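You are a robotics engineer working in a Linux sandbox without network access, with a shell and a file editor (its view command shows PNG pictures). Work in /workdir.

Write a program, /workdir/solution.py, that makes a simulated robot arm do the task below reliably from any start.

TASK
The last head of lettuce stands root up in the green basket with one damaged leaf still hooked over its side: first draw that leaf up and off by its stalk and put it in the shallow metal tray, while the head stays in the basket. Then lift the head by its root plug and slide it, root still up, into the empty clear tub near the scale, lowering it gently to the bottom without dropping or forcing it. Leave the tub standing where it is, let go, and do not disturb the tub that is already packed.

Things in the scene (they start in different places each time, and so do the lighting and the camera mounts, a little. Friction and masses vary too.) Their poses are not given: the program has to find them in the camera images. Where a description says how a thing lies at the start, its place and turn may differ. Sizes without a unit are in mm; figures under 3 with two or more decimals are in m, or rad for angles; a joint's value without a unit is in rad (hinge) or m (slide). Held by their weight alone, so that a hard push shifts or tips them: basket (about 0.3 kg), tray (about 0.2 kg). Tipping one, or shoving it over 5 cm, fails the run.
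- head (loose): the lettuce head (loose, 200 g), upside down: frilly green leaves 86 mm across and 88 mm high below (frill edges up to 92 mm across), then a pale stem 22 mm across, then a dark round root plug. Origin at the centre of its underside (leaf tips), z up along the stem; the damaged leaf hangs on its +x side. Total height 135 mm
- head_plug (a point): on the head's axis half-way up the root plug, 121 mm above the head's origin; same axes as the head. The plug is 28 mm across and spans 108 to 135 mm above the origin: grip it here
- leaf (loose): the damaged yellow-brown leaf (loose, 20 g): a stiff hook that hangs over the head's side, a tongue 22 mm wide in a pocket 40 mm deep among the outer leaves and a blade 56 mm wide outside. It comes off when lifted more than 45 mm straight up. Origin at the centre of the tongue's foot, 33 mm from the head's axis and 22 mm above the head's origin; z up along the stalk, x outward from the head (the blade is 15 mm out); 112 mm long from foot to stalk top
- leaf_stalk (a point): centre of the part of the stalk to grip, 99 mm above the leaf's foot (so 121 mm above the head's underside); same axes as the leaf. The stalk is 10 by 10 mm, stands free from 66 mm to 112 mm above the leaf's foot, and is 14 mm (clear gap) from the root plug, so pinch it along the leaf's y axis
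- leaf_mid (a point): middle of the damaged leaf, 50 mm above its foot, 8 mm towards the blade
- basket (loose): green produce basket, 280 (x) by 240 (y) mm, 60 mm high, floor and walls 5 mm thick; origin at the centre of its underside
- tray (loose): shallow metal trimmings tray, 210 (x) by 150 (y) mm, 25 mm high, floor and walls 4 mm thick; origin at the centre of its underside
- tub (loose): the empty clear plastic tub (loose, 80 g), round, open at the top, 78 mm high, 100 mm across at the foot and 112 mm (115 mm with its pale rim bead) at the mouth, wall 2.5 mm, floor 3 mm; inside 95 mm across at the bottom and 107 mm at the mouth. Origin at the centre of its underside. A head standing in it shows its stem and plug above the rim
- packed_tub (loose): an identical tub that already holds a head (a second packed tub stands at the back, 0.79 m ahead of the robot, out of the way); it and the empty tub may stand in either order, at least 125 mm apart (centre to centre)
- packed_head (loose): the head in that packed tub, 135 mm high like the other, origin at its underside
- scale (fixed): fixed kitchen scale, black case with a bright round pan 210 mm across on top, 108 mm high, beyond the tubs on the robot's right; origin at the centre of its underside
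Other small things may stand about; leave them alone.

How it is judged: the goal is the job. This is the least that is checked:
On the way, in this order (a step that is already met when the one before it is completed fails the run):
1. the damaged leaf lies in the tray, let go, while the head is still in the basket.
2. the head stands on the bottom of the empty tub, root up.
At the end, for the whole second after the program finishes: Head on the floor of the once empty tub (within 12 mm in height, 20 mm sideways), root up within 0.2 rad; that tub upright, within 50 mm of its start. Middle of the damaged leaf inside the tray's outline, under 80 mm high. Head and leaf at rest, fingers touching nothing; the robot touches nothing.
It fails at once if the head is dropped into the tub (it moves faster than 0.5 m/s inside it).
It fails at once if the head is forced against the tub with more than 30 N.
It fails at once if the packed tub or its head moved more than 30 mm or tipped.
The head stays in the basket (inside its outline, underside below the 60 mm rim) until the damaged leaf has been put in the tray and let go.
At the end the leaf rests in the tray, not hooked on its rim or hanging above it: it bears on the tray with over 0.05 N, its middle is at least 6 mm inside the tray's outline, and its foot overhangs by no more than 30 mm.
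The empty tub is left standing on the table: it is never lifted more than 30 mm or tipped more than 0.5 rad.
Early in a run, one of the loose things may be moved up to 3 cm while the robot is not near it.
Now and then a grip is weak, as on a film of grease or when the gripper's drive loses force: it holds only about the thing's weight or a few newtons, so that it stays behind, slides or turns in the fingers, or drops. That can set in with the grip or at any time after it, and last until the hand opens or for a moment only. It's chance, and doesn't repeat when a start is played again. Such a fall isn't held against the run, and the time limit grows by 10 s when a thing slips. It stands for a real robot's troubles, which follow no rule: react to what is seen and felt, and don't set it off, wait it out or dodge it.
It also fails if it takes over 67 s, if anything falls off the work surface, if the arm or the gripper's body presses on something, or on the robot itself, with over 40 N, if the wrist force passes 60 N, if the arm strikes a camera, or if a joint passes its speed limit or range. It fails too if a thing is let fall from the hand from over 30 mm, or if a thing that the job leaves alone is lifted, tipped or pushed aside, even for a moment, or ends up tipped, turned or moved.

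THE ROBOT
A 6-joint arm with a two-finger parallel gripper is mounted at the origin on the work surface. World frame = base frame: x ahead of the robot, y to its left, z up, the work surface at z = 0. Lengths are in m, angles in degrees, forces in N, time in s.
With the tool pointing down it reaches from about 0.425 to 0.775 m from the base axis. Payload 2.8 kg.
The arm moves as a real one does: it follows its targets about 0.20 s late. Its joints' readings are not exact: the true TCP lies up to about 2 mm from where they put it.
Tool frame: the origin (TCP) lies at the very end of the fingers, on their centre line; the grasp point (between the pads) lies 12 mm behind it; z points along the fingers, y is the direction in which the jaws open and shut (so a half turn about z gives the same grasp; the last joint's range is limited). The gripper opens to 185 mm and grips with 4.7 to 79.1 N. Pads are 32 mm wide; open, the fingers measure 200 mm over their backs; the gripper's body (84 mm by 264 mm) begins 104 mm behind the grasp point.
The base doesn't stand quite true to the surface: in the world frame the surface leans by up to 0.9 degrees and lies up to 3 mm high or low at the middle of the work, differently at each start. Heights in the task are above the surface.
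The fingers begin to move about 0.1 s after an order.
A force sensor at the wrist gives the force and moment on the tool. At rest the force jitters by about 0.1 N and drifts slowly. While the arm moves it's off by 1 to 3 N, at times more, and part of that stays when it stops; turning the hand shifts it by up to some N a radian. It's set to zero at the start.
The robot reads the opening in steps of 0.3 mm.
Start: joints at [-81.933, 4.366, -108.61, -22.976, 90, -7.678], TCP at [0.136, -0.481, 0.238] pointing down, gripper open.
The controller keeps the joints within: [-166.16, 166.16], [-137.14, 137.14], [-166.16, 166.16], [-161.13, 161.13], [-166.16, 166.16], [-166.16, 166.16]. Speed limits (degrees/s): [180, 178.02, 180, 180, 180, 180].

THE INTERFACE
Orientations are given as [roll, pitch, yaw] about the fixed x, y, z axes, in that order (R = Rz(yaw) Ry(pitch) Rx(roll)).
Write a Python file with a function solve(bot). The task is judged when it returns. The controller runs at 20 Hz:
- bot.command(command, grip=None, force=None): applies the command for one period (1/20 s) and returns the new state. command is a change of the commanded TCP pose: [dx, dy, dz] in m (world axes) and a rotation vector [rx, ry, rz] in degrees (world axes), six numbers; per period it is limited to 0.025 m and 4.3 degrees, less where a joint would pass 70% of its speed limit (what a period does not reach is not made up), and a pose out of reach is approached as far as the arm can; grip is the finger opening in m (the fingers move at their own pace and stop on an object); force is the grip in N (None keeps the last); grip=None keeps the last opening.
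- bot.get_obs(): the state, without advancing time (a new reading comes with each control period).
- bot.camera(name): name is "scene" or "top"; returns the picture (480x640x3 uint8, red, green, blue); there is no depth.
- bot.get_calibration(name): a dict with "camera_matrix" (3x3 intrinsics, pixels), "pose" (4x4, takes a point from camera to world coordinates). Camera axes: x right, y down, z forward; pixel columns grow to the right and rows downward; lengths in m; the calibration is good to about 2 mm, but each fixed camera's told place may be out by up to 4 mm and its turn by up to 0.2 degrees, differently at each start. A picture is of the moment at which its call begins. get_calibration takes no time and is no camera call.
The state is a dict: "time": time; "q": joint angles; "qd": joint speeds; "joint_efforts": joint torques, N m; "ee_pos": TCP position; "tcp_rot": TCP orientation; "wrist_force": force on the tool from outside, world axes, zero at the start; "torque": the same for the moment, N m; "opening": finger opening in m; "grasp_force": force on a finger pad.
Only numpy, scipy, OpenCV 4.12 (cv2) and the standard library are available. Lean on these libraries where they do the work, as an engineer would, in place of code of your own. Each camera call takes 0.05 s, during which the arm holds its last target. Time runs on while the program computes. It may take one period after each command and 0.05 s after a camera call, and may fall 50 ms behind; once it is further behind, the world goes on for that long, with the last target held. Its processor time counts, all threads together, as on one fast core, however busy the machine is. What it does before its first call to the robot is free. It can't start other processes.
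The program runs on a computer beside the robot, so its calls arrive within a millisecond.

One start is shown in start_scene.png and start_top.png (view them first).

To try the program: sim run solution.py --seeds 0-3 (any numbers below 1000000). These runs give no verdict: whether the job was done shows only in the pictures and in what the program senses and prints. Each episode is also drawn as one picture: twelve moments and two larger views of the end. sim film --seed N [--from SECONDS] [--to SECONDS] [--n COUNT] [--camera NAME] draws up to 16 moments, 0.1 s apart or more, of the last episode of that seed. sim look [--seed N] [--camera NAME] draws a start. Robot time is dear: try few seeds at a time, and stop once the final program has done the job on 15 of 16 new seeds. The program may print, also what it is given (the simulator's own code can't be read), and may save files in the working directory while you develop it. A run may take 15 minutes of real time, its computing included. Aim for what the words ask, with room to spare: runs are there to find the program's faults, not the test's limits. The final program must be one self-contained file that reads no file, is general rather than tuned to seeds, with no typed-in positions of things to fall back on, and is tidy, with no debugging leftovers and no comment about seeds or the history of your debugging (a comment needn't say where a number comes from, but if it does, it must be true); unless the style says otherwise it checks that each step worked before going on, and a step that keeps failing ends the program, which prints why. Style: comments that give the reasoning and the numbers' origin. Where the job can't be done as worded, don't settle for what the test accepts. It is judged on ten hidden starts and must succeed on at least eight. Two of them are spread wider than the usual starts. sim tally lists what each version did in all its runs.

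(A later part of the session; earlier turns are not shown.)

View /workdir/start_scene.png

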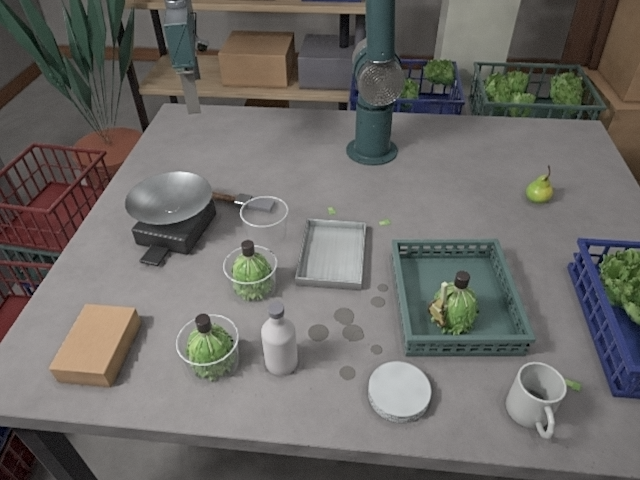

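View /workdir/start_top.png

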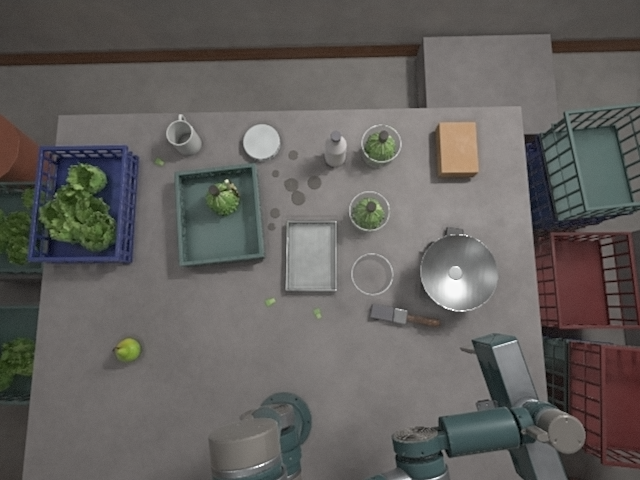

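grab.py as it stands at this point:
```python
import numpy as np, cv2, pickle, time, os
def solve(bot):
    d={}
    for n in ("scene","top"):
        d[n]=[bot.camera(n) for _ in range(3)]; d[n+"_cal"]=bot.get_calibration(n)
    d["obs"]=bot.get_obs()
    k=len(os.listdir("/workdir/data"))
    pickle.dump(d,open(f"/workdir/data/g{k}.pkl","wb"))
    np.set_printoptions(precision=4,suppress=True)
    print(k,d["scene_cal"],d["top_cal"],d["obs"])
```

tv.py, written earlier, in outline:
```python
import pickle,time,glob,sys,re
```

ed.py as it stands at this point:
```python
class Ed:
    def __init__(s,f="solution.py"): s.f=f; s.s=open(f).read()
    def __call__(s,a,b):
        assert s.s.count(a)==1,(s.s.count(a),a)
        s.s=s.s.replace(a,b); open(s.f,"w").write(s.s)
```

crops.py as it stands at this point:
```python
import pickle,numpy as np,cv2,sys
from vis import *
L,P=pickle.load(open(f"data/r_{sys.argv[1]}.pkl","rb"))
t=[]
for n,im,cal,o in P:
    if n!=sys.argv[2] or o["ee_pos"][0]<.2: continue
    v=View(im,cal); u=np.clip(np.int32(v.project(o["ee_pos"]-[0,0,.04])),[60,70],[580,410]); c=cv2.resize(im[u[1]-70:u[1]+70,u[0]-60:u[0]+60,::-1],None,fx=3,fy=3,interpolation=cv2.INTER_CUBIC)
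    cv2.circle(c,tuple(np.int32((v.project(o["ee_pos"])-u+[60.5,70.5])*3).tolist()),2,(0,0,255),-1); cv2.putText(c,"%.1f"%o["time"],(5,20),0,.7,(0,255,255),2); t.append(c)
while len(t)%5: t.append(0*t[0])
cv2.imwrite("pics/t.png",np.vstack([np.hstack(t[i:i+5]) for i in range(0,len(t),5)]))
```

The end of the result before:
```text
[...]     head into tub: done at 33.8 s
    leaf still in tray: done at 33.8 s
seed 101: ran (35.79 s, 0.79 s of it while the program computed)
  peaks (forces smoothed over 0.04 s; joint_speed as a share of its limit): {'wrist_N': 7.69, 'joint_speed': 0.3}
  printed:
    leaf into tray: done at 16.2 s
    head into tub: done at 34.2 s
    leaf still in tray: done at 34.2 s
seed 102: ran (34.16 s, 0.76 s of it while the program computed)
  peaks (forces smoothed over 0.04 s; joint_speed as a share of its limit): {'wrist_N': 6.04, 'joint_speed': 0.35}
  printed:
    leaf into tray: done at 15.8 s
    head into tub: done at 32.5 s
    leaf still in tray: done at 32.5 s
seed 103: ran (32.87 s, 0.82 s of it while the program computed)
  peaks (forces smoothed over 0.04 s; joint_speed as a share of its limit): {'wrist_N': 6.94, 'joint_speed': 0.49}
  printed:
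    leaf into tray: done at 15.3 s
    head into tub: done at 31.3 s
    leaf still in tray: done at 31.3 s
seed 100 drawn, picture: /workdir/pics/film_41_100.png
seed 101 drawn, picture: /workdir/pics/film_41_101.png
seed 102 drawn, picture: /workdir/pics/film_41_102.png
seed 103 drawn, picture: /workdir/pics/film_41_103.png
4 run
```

```bash
cd /workdir; sim run solution.py --seeds 104-109 | grep -v drawn; sim tally | tail -2; cat > ends.py <<'E'
import cv2,glob,sys,numpy as np
t=[]
for s in range(int(sys.argv[1]),int(sys.argv[2])+1):
    f=sorted(glob.glob(f"pics/film_*_{s}.png"),key=lambda f:int(f.split("_")[1]))[-1]; im=cv2.imread(f)[675:]
    a=np.hstack([im[110:310,130:450],im[150:350,700:1130]]); a=cv2.resize(a,None,fx=1.28,fy=1.28); cv2.putText(a,str(s),(4,22),0,.8,(0,255,255),2); t.append(a)
if len(t)%2: t.append(0*t[0])
cv2.imwrite("pics/t.png",np.vstack([np.hstack(t[i:i+2]) for i in range(0,len(t),2)]))
E
python3 ends.py 100 109
```

View /workdir/pics/t.png

```text
seed 104: ran (34.26 s, 0.86 s of it while the program computed)
  peaks (forces smoothed over 0.04 s; joint_speed as a share of its limit): {'wrist_N': 6.15, 'joint_speed': 0.33}
  printed:
    leaf into tray: done at 15.8 s
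    head into tub: done at 32.6 s
    leaf still in tray: done at 32.6 s
seed 105: ran (1.57 s, 0.17 s of it while the program computed)
  peaks (forces smoothed over 0.04 s; joint_speed as a share of its limit): {'wrist_N': 0.15, 'joint_speed': 0.0}
  printed:
    Stopped: no empty tub is to be seen
seed 106: ran (33.86 s, 0.91 s of it while the program computed)
  peaks (forces smoothed over 0.04 s; joint_speed as a share of its limit): {'wrist_N': 12.04, 'joint_speed': 0.45}
  printed:
    leaf into tray: done at 15.6 s
    head into tub: done at 32.2 s
    leaf still in tray: done at 32.2 s
seed 107: ran (33.98 s, 0.82 s of it while the program computed)
  peaks (forces smoothed over 0.04 s; joint_speed as a share of its limit): {'wrist_N': 8.07, 'joint_speed': 0.31}
  printed:
    leaf into tray: done at 16.2 s
    head into tub: done at 32.4 s
    leaf still in tray: done at 32.4 s
seed 108: ran (35.75 s, 0.75 s of it while the program computed)
  peaks (forces smoothed over 0.04 s; joint_speed as a share of its limit): {'wrist_N': 7.21, 'joint_speed': 0.33}
  printed:
    the pads press with 2 N, not 15; gripping again
    leaf into tray: done at 16.7 s
    head into tub: done at 34.2 s
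    leaf still in tray: done at 34.2 s
seed 109: ran (34.23 s, 0.78 s of it while the program computed)
  peaks (forces smoothed over 0.04 s; joint_speed as a share of its limit): {'wrist_N': 10.45, 'joint_speed': 0.35}
  printed:
    leaf into tray: done at 15.4 s
    the pads press with 6 N, not 25; gripping again
    head into tub: done at 32.6 s
    leaf still in tray: done at 32.6 s
6 run
version 22, dev.py: 1 runs, on seeds 1; peak wrist force 6 N, highest fall 71 mm, largest shift of a thing to be left alone 1 mm
version 23, solution.py as it stands: 10 runs, on seeds 100-109; peak wrist force 12 N, highest fall 2 mm, largest shift of a thing to be left alone 1 mm
Traceback (most recent call last):
  File "/workdir/ends.py", line 4, in <module>
    f=sorted(glob.glob(f"pics/film_*_{s}.png"),key=lambda f:int(f.split("_")[1]))[-1]; im=cv2.imread(f)[675:]
      ~~~~~~~~~~~~~~~~~~~~~~~~~~~~~~~~~~~~~~~~~~~~~~~~~~~~~~~~~~~~~~~~~~~~~~~~~~~^^^^
IndexError: list index out of range
```

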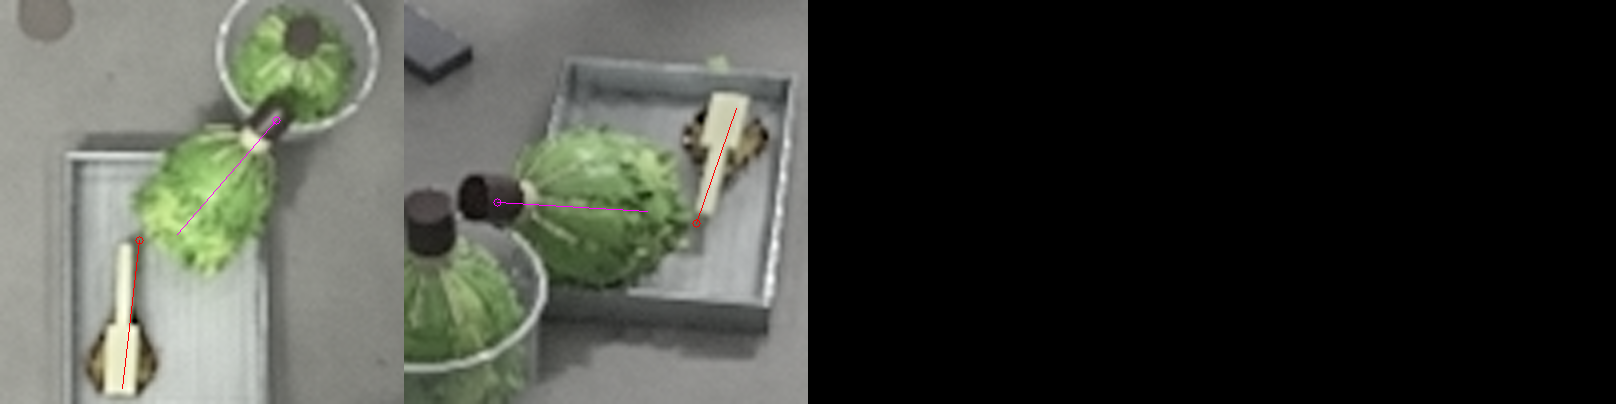

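```bash
cd /workdir; ls pics | grep "_10[0-9]"; mkdir -p starts; cat > grab.py <<'E'
import pickle,uuid
def solve(bot):
    d={}
    for n in ("scene","top"):
        d[n]=[bot.camera(n)]; d[n+"_cal"]=bot.get_calibration(n)
    k=uuid.uuid4().hex[:4]; pickle.dump(d,open(f"/workdir/starts/{k}.pkl","wb")); print("K",k)
E
sim run grab.py --seeds 105 > o.txt;  sim run grab.py --seeds 200-231 >> o.txt; python3 - <<'E'
import re,os
for s,k in re.findall(r"seed (\d+): ran.*?K (\w+)",open("o.txt").read(),re.S): os.rename(f"starts/{k}.pkl",f"starts/s{s}.pkl")
import pickle,cv2,numpy as np
d=pickle.load(open("starts/s105.pkl","rb")); cv2.imwrite("pics/t.png",cv2.resize(np.hstack([d["top"][0],d["scene"][0]])[...,::-1],None,fx=1.5,fy=1.5))
E
ls starts | wc -l
```

View /workdir/pics/t.png

```text
film_41_100.png
film_41_101.png
film_41_102.png
film_41_103.png
film_47_104.png
film_47_106.png
film_47_107.png
film_47_108.png
film_47_109.png
33
```

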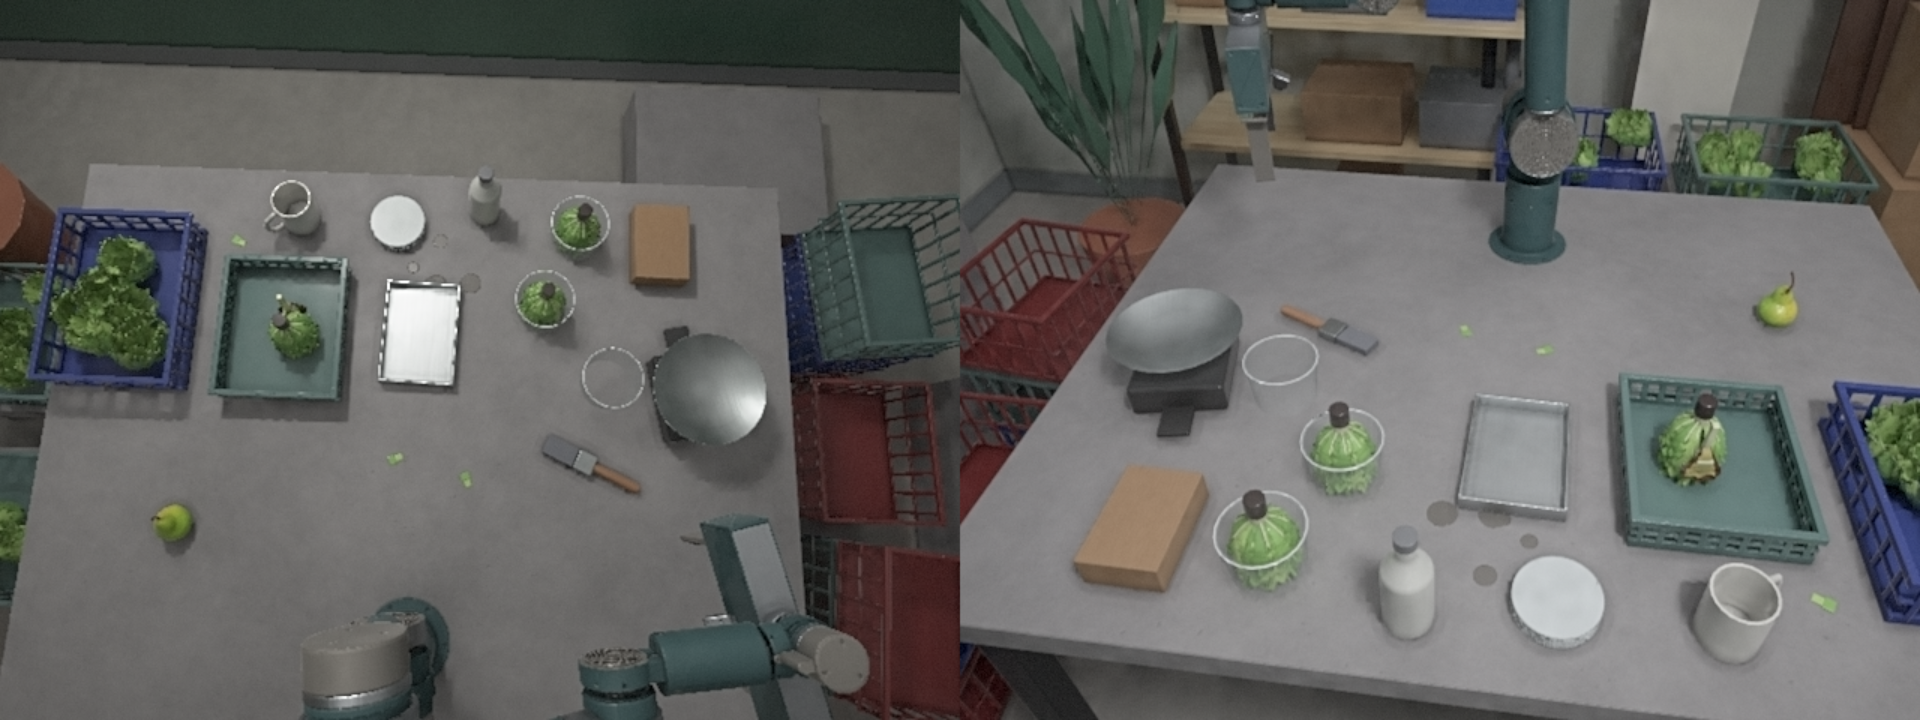

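```bash
cd /workdir; cat > st.py <<'E'
from tv import *
import tv
op=tv.peaks
def pk(score,step,z,least):
    if z==RIM_H:
        f=op(score,step,z,0.05); DBG['rims']=[(int(p[0]*1e3),int(p[1]*1e3),round(float(score[round((p[0]-AREA[0])/step),round((p[1]-AREA[2])/step)]),2)) for p in f[:4]]
    return op(score,step,z,least)
tv.peaks=pk
Z=[]
for f in sorted(glob.glob("starts/s*.pkl"))+sorted(glob.glob("data/g*.pkl")):
    d=pickle.load(open(f,"rb")); V=[View(d[n][0],d[n+"_cal"]) for n in("top","scene")]; DBG.clear()
    try:
        b=Bench(V); h,sc=find_hooked_leaf(V,b.plug); P=plan_laying(b,h,pinch_hooked(h)); C=plan_carry(b,pose([*b.plug[:2],.236],0))
        print(f[-8:-4],DBG['rims'],"tub",b.tub*1e3,"plug",DBG['plug'],"hk",round(float(sc)),round(1e3*apart(h.tip,b.plug)),round(1e3*(h.tip-b.plug)[2]),round(np.degrees(bearing(h.axis))),"r",round(1e3*apart(h.tip,[0,0])),"lay",round(np.degrees(P[0,3])),"gap",round(1e3*min(apart(C,g).min() for g in b.other_greens)))
        im=d["top"][0][...,::-1].copy(); im=cv2.resize(im,None,fx=2,fy=2); q=lambda x:np.int32((V[0].project(x)+.5)*2)
        for bx in(b.tray,b.basket): cv2.polylines(im,[q(b.outline(bx)+UP*bx.shape[2])],True,(0,0,255))
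        cv2.polylines(im,[q(b.tub+circle(24)*RIM_R)],True,(0,255,255)); cv2.circle(im,q(h.tip).tolist(),4,(0,0,255)); cv2.circle(im,q(b.plug).tolist(),3,(255,0,255),-1); cv2.polylines(im,[q(at_h)for at_h in[C[:,:3]*[1,1,0]+UP*.08]],False,(255,255,0))
        Z.append(cv2.resize(im[240:720,240:900],(396,288),interpolation=cv2.INTER_AREA))
    except Exception as e: print(f,"ERR",repr(e),DBG)
Z=Z[:35]
while len(Z)%5: Z.append(0*Z[0])
cv2.imwrite("pics/t.png",np.vstack([np.hstack(Z[i:i+5]) for i in range(0,len(Z),5)]))
E
python3 st.py
```

```text
starts/s105.pkl ERR Failed('no empty tub is to be seen') {'rims': [(816, -307, 0.33), (654, -237, 0.29), (500, -371, 0.19), (540, 430, 0.12)]}
s200 [(578, -237, 0.56), (799, -279, 0.45), (344, -427, 0.42), (516, 194, 0.12)] tub [ 343. -429.   76.] plug [1.04, 1.21, 0.9] hk 255 42 8 -22 r 594 lay 0 gap 187
s201 [(420, -313, 0.55), (624, -321, 0.51), (756, -275, 0.48), (560, 556, 0.14)] tub [ 624. -322.   77.] plug [1.22, 1.33, 2.12] hk 178 42 8 6 r 652 lay 3 gap 137
s202 [(362, -358, 0.64), (620, -253, 0.55), (766, -321, 0.52), (468, 212, 0.13)] tub [ 360. -359.   76.] plug [1.09, 1.15, 2.27] hk 250 44 8 51 r 593 lay 0 gap 236
s203 [(816, -303, 0.41), (624, -241, 0.34), (392, -255, 0.32), (588, 578, 0.12)] tub [ 393. -255.   78.] plug [0.9, 1.22, 4.18] hk 182 43 7 -12 r 579 lay 0 gap 225
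s204 [(584, -267, 0.53), (408, -265, 0.52), (807, -284, 0.47), (614, 578, 0.17)] tub [ 585. -268.   79.] plug [0.72, 1.45, 1.65] hk 179 44 11 -35 r 610 lay -3 gap 177
s205 [(626, -290, 0.58), (468, -282, 0.5), (768, -337, 0.45), (720, 534, 0.12)] tub [ 627. -288.   80.] plug [1.03, 1.4, 2.1] hk 166 46 11 -59 r 515 lay 3 gap 149
s206 [(616, -267, 0.61), (454, -261, 0.56), (764, -315, 0.44), (592, 578, 0.13)] tub [ 615. -268.   78.] plug [0.98, 0.85, 2.37] hk 133 41 8 48 r 693 lay 3 gap 156
s207 [(480, -284, 0.5), (628, -255, 0.48), (807, -273, 0.48), (562, 510, 0.13)] tub [ 483. -284.   81.] plug [0.83, 1.49, 1.6] hk 189 46 10 -28 r 507 lay -3 gap 148
s208 [(456, -149, 0.4), (801, -273, 0.34), (554, -323, 0.33), (558, 560, 0.14)] tub [ 553. -325.   77.] plug [1.09, 1.08, 2.45] hk 200 43 9 62 r 567 lay 3 gap 133
s209 [(646, -265, 0.53), (812, -269, 0.45), (444, -221, 0.43), (680, 578, 0.17)] tub [ 647. -266.   79.] plug [0.78, 1.57, 4.13] hk 146 43 11 22 r 515 lay 20 gap 165
s210 [(660, -243, 0.58), (310, -290, 0.53), (794, -315, 0.49), (548, 284, 0.12)] tub [ 660. -243.   77.] plug [0.88, 1.51, 3.3] hk 187 44 9 -4 r 597 lay 0 gap 152
s211 [(606, -277, 0.62), (770, -323, 0.49), (392, -225, 0.27), (566, 506, 0.12)] tub [ 605. -278.   76.] plug [1.14, 0.95, 1.42] hk 207 43 8 10 r 705 lay 0 gap 171
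s212 [(410, -291, 0.48), (630, -233, 0.37), (764, -311, 0.35), (598, 578, 0.15)] tub [ 413. -291.   80.] plug [1.01, 1.09, 2.27] hk 124 44 10 22 r 664 lay -3 gap 197
s213 [(498, -259, 0.64), (622, -187, 0.57), (782, -335, 0.56), (880, 250, 0.13)] tub [ 498. -261.   75.] plug [0.8, 1.51, 4.13] hk 150 44 8 -58 r 571 lay 0 gap 129
s214 [(544, -360, 0.59), (642, -213, 0.45), (766, -339, 0.41), (558, 560, 0.15)] tub [ 543. -360.   75.] plug [0.67, 1.35, 1.48] hk 148 46 9 -61 r 519 lay 0 gap 124
s215 [(550, -185, 0.59), (652, -288, 0.51), (794, -309, 0.49), (604, 578, 0.16)] tub [ 549. -187.   76.] plug [0.69, 1.32, 1.92] hk 166 44 7 16 r 622 lay 3 gap 145
s216 [(512, -119, 0.55), (430, -279, 0.41), (805, -329, 0.38), (518, 428, 0.13)] tub [ 514. -120.   80.] plug [0.75, 1.09, 3.83] hk 246 43 9 -5 r 683 lay 3 gap 181
s217 [(508, -288, 0.53), (320, -295, 0.42), (816, -277, 0.39), (846, 282, 0.12)] tub [ 508. -288.   78.] plug [1.18, 1.28, 1.77] hk 211 43 6 32 r 698 lay -6 gap 188
s218 [(358, -245, 0.46), (797, -299, 0.41), (628, -288, 0.39), (600, 578, 0.14)] tub [ 361. -246.   80.] plug [0.79, 1.21, 3.74] hk 145 44 10 -50 r 566 lay 0 gap 266
s219 [(542, -231, 0.67), (756, -329, 0.5), (682, -173, 0.49), (562, 560, 0.13)] tub [ 541. -233.   76.] plug [0.95, 1.0, 0.59] hk 138 44 8 -39 r 669 lay -3 gap 134
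s220 [(490, -231, 0.5), (650, -243, 0.45), (794, -273, 0.38), (670, 512, 0.12)] tub [ 489. -233.   76.] plug [0.94, 1.34, 2.61] hk 172 40 8 71 r 663 lay 3 gap 159
s221 [(448, -209, 0.59), (620, -282, 0.49), (818, -277, 0.42), (714, 530, 0.14)] tub [ 445. -210.   74.] plug [0.83, 1.13, 4.25] hk 183 43 7 -39 r 550 lay 0 gap 189
s222 [(520, -269, 0.62), (652, -207, 0.52), (803, -290, 0.49), (524, 142, 0.12)] tub [ 520. -270.   77.] plug [0.84, 1.43, 2.11] hk 180 44 9 10 r 532 lay 0 gap 139
s223 [(564, -261, 0.63), (360, -167, 0.53), (818, -319, 0.45), (588, 578, 0.15)] tub [ 563. -262.   77.] plug [0.76, 1.3, 2.31] hk 157 44 8 18 r 588 lay 0 gap 191
s224 [(566, -267, 0.59), (410, -219, 0.51), (770, -307, 0.49), (805, 216, 0.14)] tub [ 566. -268.   78.] plug [0.87, 1.46, 3.12] hk 181 44 10 52 r 552 lay -3 gap 145
s225 [(530, -243, 0.67), (338, -261, 0.58), (786, -286, 0.52), (600, 578, 0.15)] tub [ 530. -244.   77.] plug [0.92, 1.38, 2.21] hk 195 45 7 29 r 536 lay 0 gap 192
s226 [(524, -337, 0.57), (752, -439, 0.48), (812, -275, 0.47), (803, 366, 0.13)] tub [ 525. -337.   80.] plug [0.79, 1.39, 1.94] hk 176 46 9 -57 r 712 lay 0 gap 249
s227 [(392, -319, 0.51), (790, -297, 0.43), (692, -105, 0.43), (546, 556, 0.12)] tub [ 393. -321.   77.] plug [0.74, 1.43, 2.15] hk 167 44 10 61 r 606 lay 0 gap 213
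s228 [(642, -237, 0.6), (382, -253, 0.53), (776, -277, 0.44), (562, 560, 0.18)] tub [ 643. -237.   79.] plug [0.96, 1.27, 3.15] hk 164 44 10 58 r 571 lay -3 gap 139
s229 [(368, -221, 0.51), (612, -277, 0.39), (809, -315, 0.39), (848, 242, 0.16)] tub [ 368. -222.   76.] plug [1.1, 1.03, 1.65] hk 190 43 7 -23 r 696 lay 3 gap 229
s230 [(488, -370, 0.67), (596, -229, 0.56), (766, -275, 0.48), (518, 558, 0.13)] tub [ 488. -370.   77.] plug [1.26, 1.32, 2.11] hk 163 43 8 61 r 482 lay 0 gap 129
s231 [(430, -259, 0.49), (560, -209, 0.46), (794, -265, 0.42), (860, 192, 0.12)] tub [ 563. -210.   80.] plug [0.82, 1.42, 1.96] hk 157 44 11 -51 r 714 lay 3 gap 142
a/g0 [(592, -358, 0.42), (758, -271, 0.34), (396, -327, 0.31), (592, 578, 0.13)] tub [ 595. -354.   82.] plug [1.07, 0.89, 5.7] hk 164 43 12 38 r 685 lay 3 gap 154
a/g1 [(536, -366, 0.56), (598, -225, 0.47), (778, -263, 0.43), (846, 254, 0.13)] tub [ 536. -366.   75.] plug [1.09, 1.09, 3.35] hk 182 42 7 -6 r 653 lay 0 gap 129
/g10 [(600, -259, 0.64), (456, -297, 0.57), (760, -271, 0.47), (598, 578, 0.18)] tub [ 600. -260.   76.] plug [0.91, 0.83, 2.61] hk 175 43 9 43 r 659 lay 3 gap 149
/g11 [(612, -231, 0.53), (328, -291, 0.52), (822, -313, 0.5), (562, 504, 0.12)] tub [ 327. -291.   76.] plug [1.18, 1.14, 2.38] hk 238 44 7 -61 r 639 lay -3 gap 237
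a/g2 [(592, -354, 0.6), (438, -223, 0.49), (792, -261, 0.39), (514, 434, 0.13)] tub [ 592. -353.   77.] plug [0.73, 1.31, 3.15] hk 207 44 10 -67 r 505 lay 0 gap 128
a/g3 [(548, -327, 0.64), (676, -265, 0.49), (826, -273, 0.44), (512, 554, 0.14)] tub [ 547. -329.   76.] plug [0.96, 1.52, 1.41] hk 173 43 8 -44 r 463 lay 3 gap 142
a/g4 [(752, -284, 0.5), (528, -348, 0.42), (404, -213, 0.36), (510, 532, 0.16)] tub [ 531. -347.   79.] plug [0.75, 0.96, 3.34] hk 201 45 10 -51 r 638 lay 3 gap 132
a/g5 [(594, -243, 0.66), (442, -257, 0.56), (790, -295, 0.46), (860, 216, 0.16)] tub [ 594. -244.   76.] plug [0.86, 0.94, 1.57] hk 216 44 10 -67 r 636 lay 3 gap 153
a/g6 [(516, -301, 0.46), (706, -147, 0.46), (803, -265, 0.4), (584, 574, 0.13)] tub [ 705. -149.   76.] plug [0.62, 0.7, 0.93] hk 177 43 8 -25 r 622 lay 3 gap 154
a/g7 [(388, -295, 0.63), (668, -253, 0.49), (796, -309, 0.49), (770, 534, 0.12)] tub [ 389. -295.   78.] plug [1.03, 1.27, 2.31] hk 187 43 11 39 r 614 lay 0 gap 253
a/g8 [(554, -325, 0.54), (780, -327, 0.49), (404, -315, 0.47), (594, 578, 0.19)] tub [ 553. -327.   76.] plug [0.84, 0.88, 0.53] hk 240 42 7 -15 r 592 lay 3 gap 148
a/g9 [(672, -187, 0.59), (448, -239, 0.51), (768, -317, 0.48), (728, 534, 0.13)] tub [ 673. -188.   79.] plug [1.4, 1.19, 2.45] hk 258 41 9 64 r 687 lay 3 gap 161
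```

```bash
cd /workdir; python3 - <<'E'
from tv import *
d=pickle.load(open("starts/s105.pkl","rb")); V=[View(d[n][0],d[n+"_cal"]) for n in("top","scene")]
for v in V: print([p*1e3 for p in find_rims([v])])
from ed import Ed
R=Ed()
s=R.s
a=s.index("    scores = []\n    for view in views:\n        lines"); b=s.index("def fit_rim")
R(s[a:b],'''    lines = [ramp(cv2.morphologyEx(v.light, cv2.MORPH_TOPHAT, np.ones((5, 5))), 0, 0.15) for v in views]
    # The surface's lean and the cameras' errors can put the level on which both pictures agree some
    # 15 mm off, and leave the two 8 mm apart sideways even there.
    levels = RIM_H + np.arange(-2, 3) * 0.008
    scores = [np.min([cv2.dilate(cv2.filter2D(v.plan(image, z, step), -1, kernel), np.ones((5, 5)))
                      for v, image in zip(views, lines)], 0) for z in levels]
    # Rims score 0.3 to 0.7, other things under 0.2.
    return peaks(cv2.GaussianBlur(np.max(scores, 0), (0, 0), 1.5), step, RIM_H, 0.22)


''')
R("((0.016, 0.001), (0.0015, 0.00025))","((0.026, 0.0013), (0.0015, 0.00025))")
E
python3 st.py | cut -c1-125
```

View /workdir/pics/t.png

```text
[array([ 510., -366.,   77.]), array([ 662., -234.,   77.]), array([ 822., -302.,   77.])]
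[array([ 492., -378.,   77.]), array([ 810., -312.,   77.]), array([ 648., -244.,   77.])]
s105 [(506, -366, 0.53), (818, -303, 0.49), (658, -235, 0.48), (558, 566, 0.13)] tub [ 506. -368.   84.] plug [0.78, 1.29, 5.
s200 [(578, -237, 0.57), (801, -279, 0.48), (344, -427, 0.42), (512, 196, 0.14)] tub [ 343. -429.   76.] plug [1.04, 1.21, 0.
s201 [(418, -315, 0.56), (624, -321, 0.52), (756, -275, 0.49), (606, 346, 0.14)] tub [ 624. -322.   77.] plug [1.22, 1.33, 2.
s202 [(360, -360, 0.66), (620, -253, 0.56), (766, -321, 0.53), (542, 540, 0.15)] tub [ 360. -359.   76.] plug [1.09, 1.15, 2.
s203 [(818, -301, 0.43), (624, -239, 0.33), (394, -255, 0.32), (592, 578, 0.19)] tub [ 393. -255.   78.] plug [0.9, 1.22, 4.1
s204 [(586, -267, 0.57), (410, -265, 0.55), (807, -282, 0.49), (614, 578, 0.17)] tub [ 585. -268.   79.] plug [0.72, 1.45, 1.
s205 [(628, -288, 0.65), (472, -279, 0.57), (772, -335, 0.52), (552, 562, 0.15)] tub [ 627. -288.   80.] plug [1.03, 1.4, 2.1
s206 [(616, -267, 0.61), (454, -261, 0.57), (766, -315, 0.46), (590, 578, 0.14)] tub [ 615. -268.   78.] plug [0.98, 0.85, 2.
s207 [(484, -282, 0.64), (632, -253, 0.54), (807, -271, 0.5), (510, 578, 0.15)] tub [ 482. -283.   81.] plug [0.83, 1.49, 1.6
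s208 [(456, -149, 0.41), (801, -273, 0.35), (554, -323, 0.33), (564, 552, 0.17)] tub [ 553. -325.   77.] plug [1.09, 1.08, 2.
s209 [(648, -265, 0.56), (448, -219, 0.52), (812, -269, 0.46), (680, 578, 0.17)] tub [ 646. -266.   79.] plug [0.78, 1.57, 4.
s210 [(660, -243, 0.58), (310, -290, 0.53), (794, -315, 0.49), (628, 554, 0.13)] tub [ 660. -243.   77.] plug [0.88, 1.51, 3.
s211 [(604, -277, 0.63), (770, -323, 0.5), (392, -225, 0.27), (586, 578, 0.16)] tub [ 605. -278.   76.] plug [1.14, 0.95, 1.4
s212 [(414, -290, 0.58), (632, -231, 0.49), (766, -309, 0.47), (596, 578, 0.15)] tub [ 413. -291.   80.] plug [1.01, 1.09, 2.
s213 [(498, -261, 0.65), (622, -187, 0.57), (782, -335, 0.56), (880, 250, 0.13)] tub [ 498. -261.   75.] plug [0.8, 1.51, 4.1
s214 [(544, -360, 0.6), (640, -213, 0.45), (766, -339, 0.42), (558, 558, 0.15)] tub [ 543. -360.   75.] plug [0.67, 1.35, 1.4
s215 [(548, -187, 0.59), (652, -288, 0.52), (794, -309, 0.51), (604, 578, 0.16)] tub [ 549. -187.   76.] plug [0.69, 1.32, 1.
s216 [(514, -119, 0.6), (434, -279, 0.49), (807, -327, 0.44), (586, 574, 0.16)] tub [ 514. -120.   80.] plug [0.75, 1.09, 3.8
s217 [(508, -288, 0.54), (322, -295, 0.44), (816, -275, 0.4), (670, 578, 0.13)] tub [ 508. -288.   78.] plug [1.18, 1.28, 1.7
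s218 [(362, -245, 0.53), (799, -297, 0.43), (630, -286, 0.43), (546, 548, 0.15)] tub [ 361. -246.   80.] plug [0.79, 1.21, 3.
s219 [(540, -231, 0.68), (754, -331, 0.51), (680, -175, 0.5), (560, 560, 0.13)] tub [ 541. -233.   76.] plug [0.95, 1.0, 0.59
s220 [(490, -231, 0.5), (650, -243, 0.46), (794, -273, 0.39), (592, 578, 0.16)] tub [ 489. -233.   76.] plug [0.94, 1.34, 2.6
s221 [(446, -209, 0.62), (620, -284, 0.5), (816, -279, 0.45), (566, 538, 0.18)] tub [ 445. -210.   74.] plug [0.83, 1.13, 4.2
s222 [(520, -269, 0.62), (652, -207, 0.53), (803, -290, 0.49), (518, 508, 0.14)] tub [ 520. -270.   77.] plug [0.84, 1.43, 2.
s223 [(564, -261, 0.64), (360, -167, 0.54), (820, -317, 0.49), (696, 544, 0.15)] tub [ 563. -262.   77.] plug [0.76, 1.3, 2.3
s224 [(566, -267, 0.59), (412, -217, 0.56), (770, -307, 0.5), (805, 214, 0.15)] tub [ 567. -268.   78.] plug [0.87, 1.46, 3.1
s225 [(530, -243, 0.67), (338, -261, 0.58), (786, -286, 0.53), (600, 574, 0.15)] tub [ 530. -245.   77.] plug [0.92, 1.38, 2.
s226 [(526, -335, 0.64), (752, -439, 0.49), (812, -275, 0.48), (728, 578, 0.15)] tub [ 525. -337.   80.] plug [0.79, 1.39, 1.
s227 [(394, -319, 0.51), (694, -105, 0.44), (790, -299, 0.43), (506, 578, 0.14)] tub [ 393. -322.   77.] plug [0.74, 1.43, 2.
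s228 [(644, -235, 0.63), (384, -251, 0.55), (778, -277, 0.47), (562, 560, 0.18)] tub [ 643. -237.   79.] plug [0.96, 1.27, 3.
s229 [(368, -221, 0.51), (807, -317, 0.42), (610, -279, 0.4), (848, 242, 0.17)] tub [ 368. -222.   76.] plug [1.1, 1.03, 1.65
s230 [(488, -370, 0.67), (596, -229, 0.57), (768, -273, 0.5), (596, 578, 0.16)] tub [ 488. -370.   77.] plug [1.26, 1.32, 2.1
s231 [(434, -257, 0.57), (564, -209, 0.55), (796, -263, 0.53), (856, 188, 0.13)] tub [ 563. -210.   81.] plug [0.82, 1.42, 1.
a/g0 [(596, -354, 0.64), (404, -323, 0.59), (760, -269, 0.46), (592, 578, 0.18)] tub [ 595. -354.   82.] plug [1.07, 0.89, 5.
a/g1 [(536, -366, 0.58), (778, -265, 0.49), (596, -225, 0.49), (844, 258, 0.14)] tub [ 536. -366.   75.] plug [1.09, 1.09, 3.
/g10 [(600, -259, 0.64), (456, -297, 0.57), (760, -271, 0.48), (598, 578, 0.18)] tub [ 600. -260.   76.] plug [0.91, 0.83, 2.
/g11 [(612, -231, 0.53), (328, -291, 0.53), (822, -313, 0.5), (588, 578, 0.13)] tub [ 327. -291.   76.] plug [1.18, 1.14, 2.3
a/g2 [(592, -354, 0.6), (438, -223, 0.5), (794, -261, 0.41), (540, 578, 0.17)] tub [ 592. -353.   77.] plug [0.73, 1.31, 3.15
a/g3 [(548, -329, 0.65), (676, -265, 0.5), (826, -271, 0.45), (516, 560, 0.16)] tub [ 547. -329.   76.] plug [0.96, 1.52, 1.4
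a/g4 [(752, -284, 0.52), (532, -346, 0.47), (410, -211, 0.39), (508, 532, 0.15)] tub [ 531. -347.   79.] plug [0.75, 0.96, 3.
a/g5 [(594, -243, 0.67), (442, -257, 0.57), (788, -297, 0.47), (862, 216, 0.16)] tub [ 594. -244.   76.] plug [0.86, 0.94, 1.
a/g6 [(706, -147, 0.47), (516, -301, 0.47), (803, -265, 0.41), (588, 574, 0.15)] tub [ 705. -148.   76.] plug [0.62, 0.7, 0.9
a/g7 [(390, -295, 0.63), (668, -251, 0.52), (797, -307, 0.51), (756, 518, 0.14)] tub [ 389. -295.   78.] plug [1.03, 1.27, 2.
a/g8 [(554, -325, 0.55), (778, -327, 0.5), (402, -315, 0.47), (594, 578, 0.19)] tub [ 553. -327.   76.] plug [0.84, 0.88, 0.5
a/g9 [(674, -187, 0.62), (452, -237, 0.57), (768, -317, 0.49), (594, 578, 0.15)] tub [ 673. -188.   79.] plug [1.4, 1.19, 2.4
```

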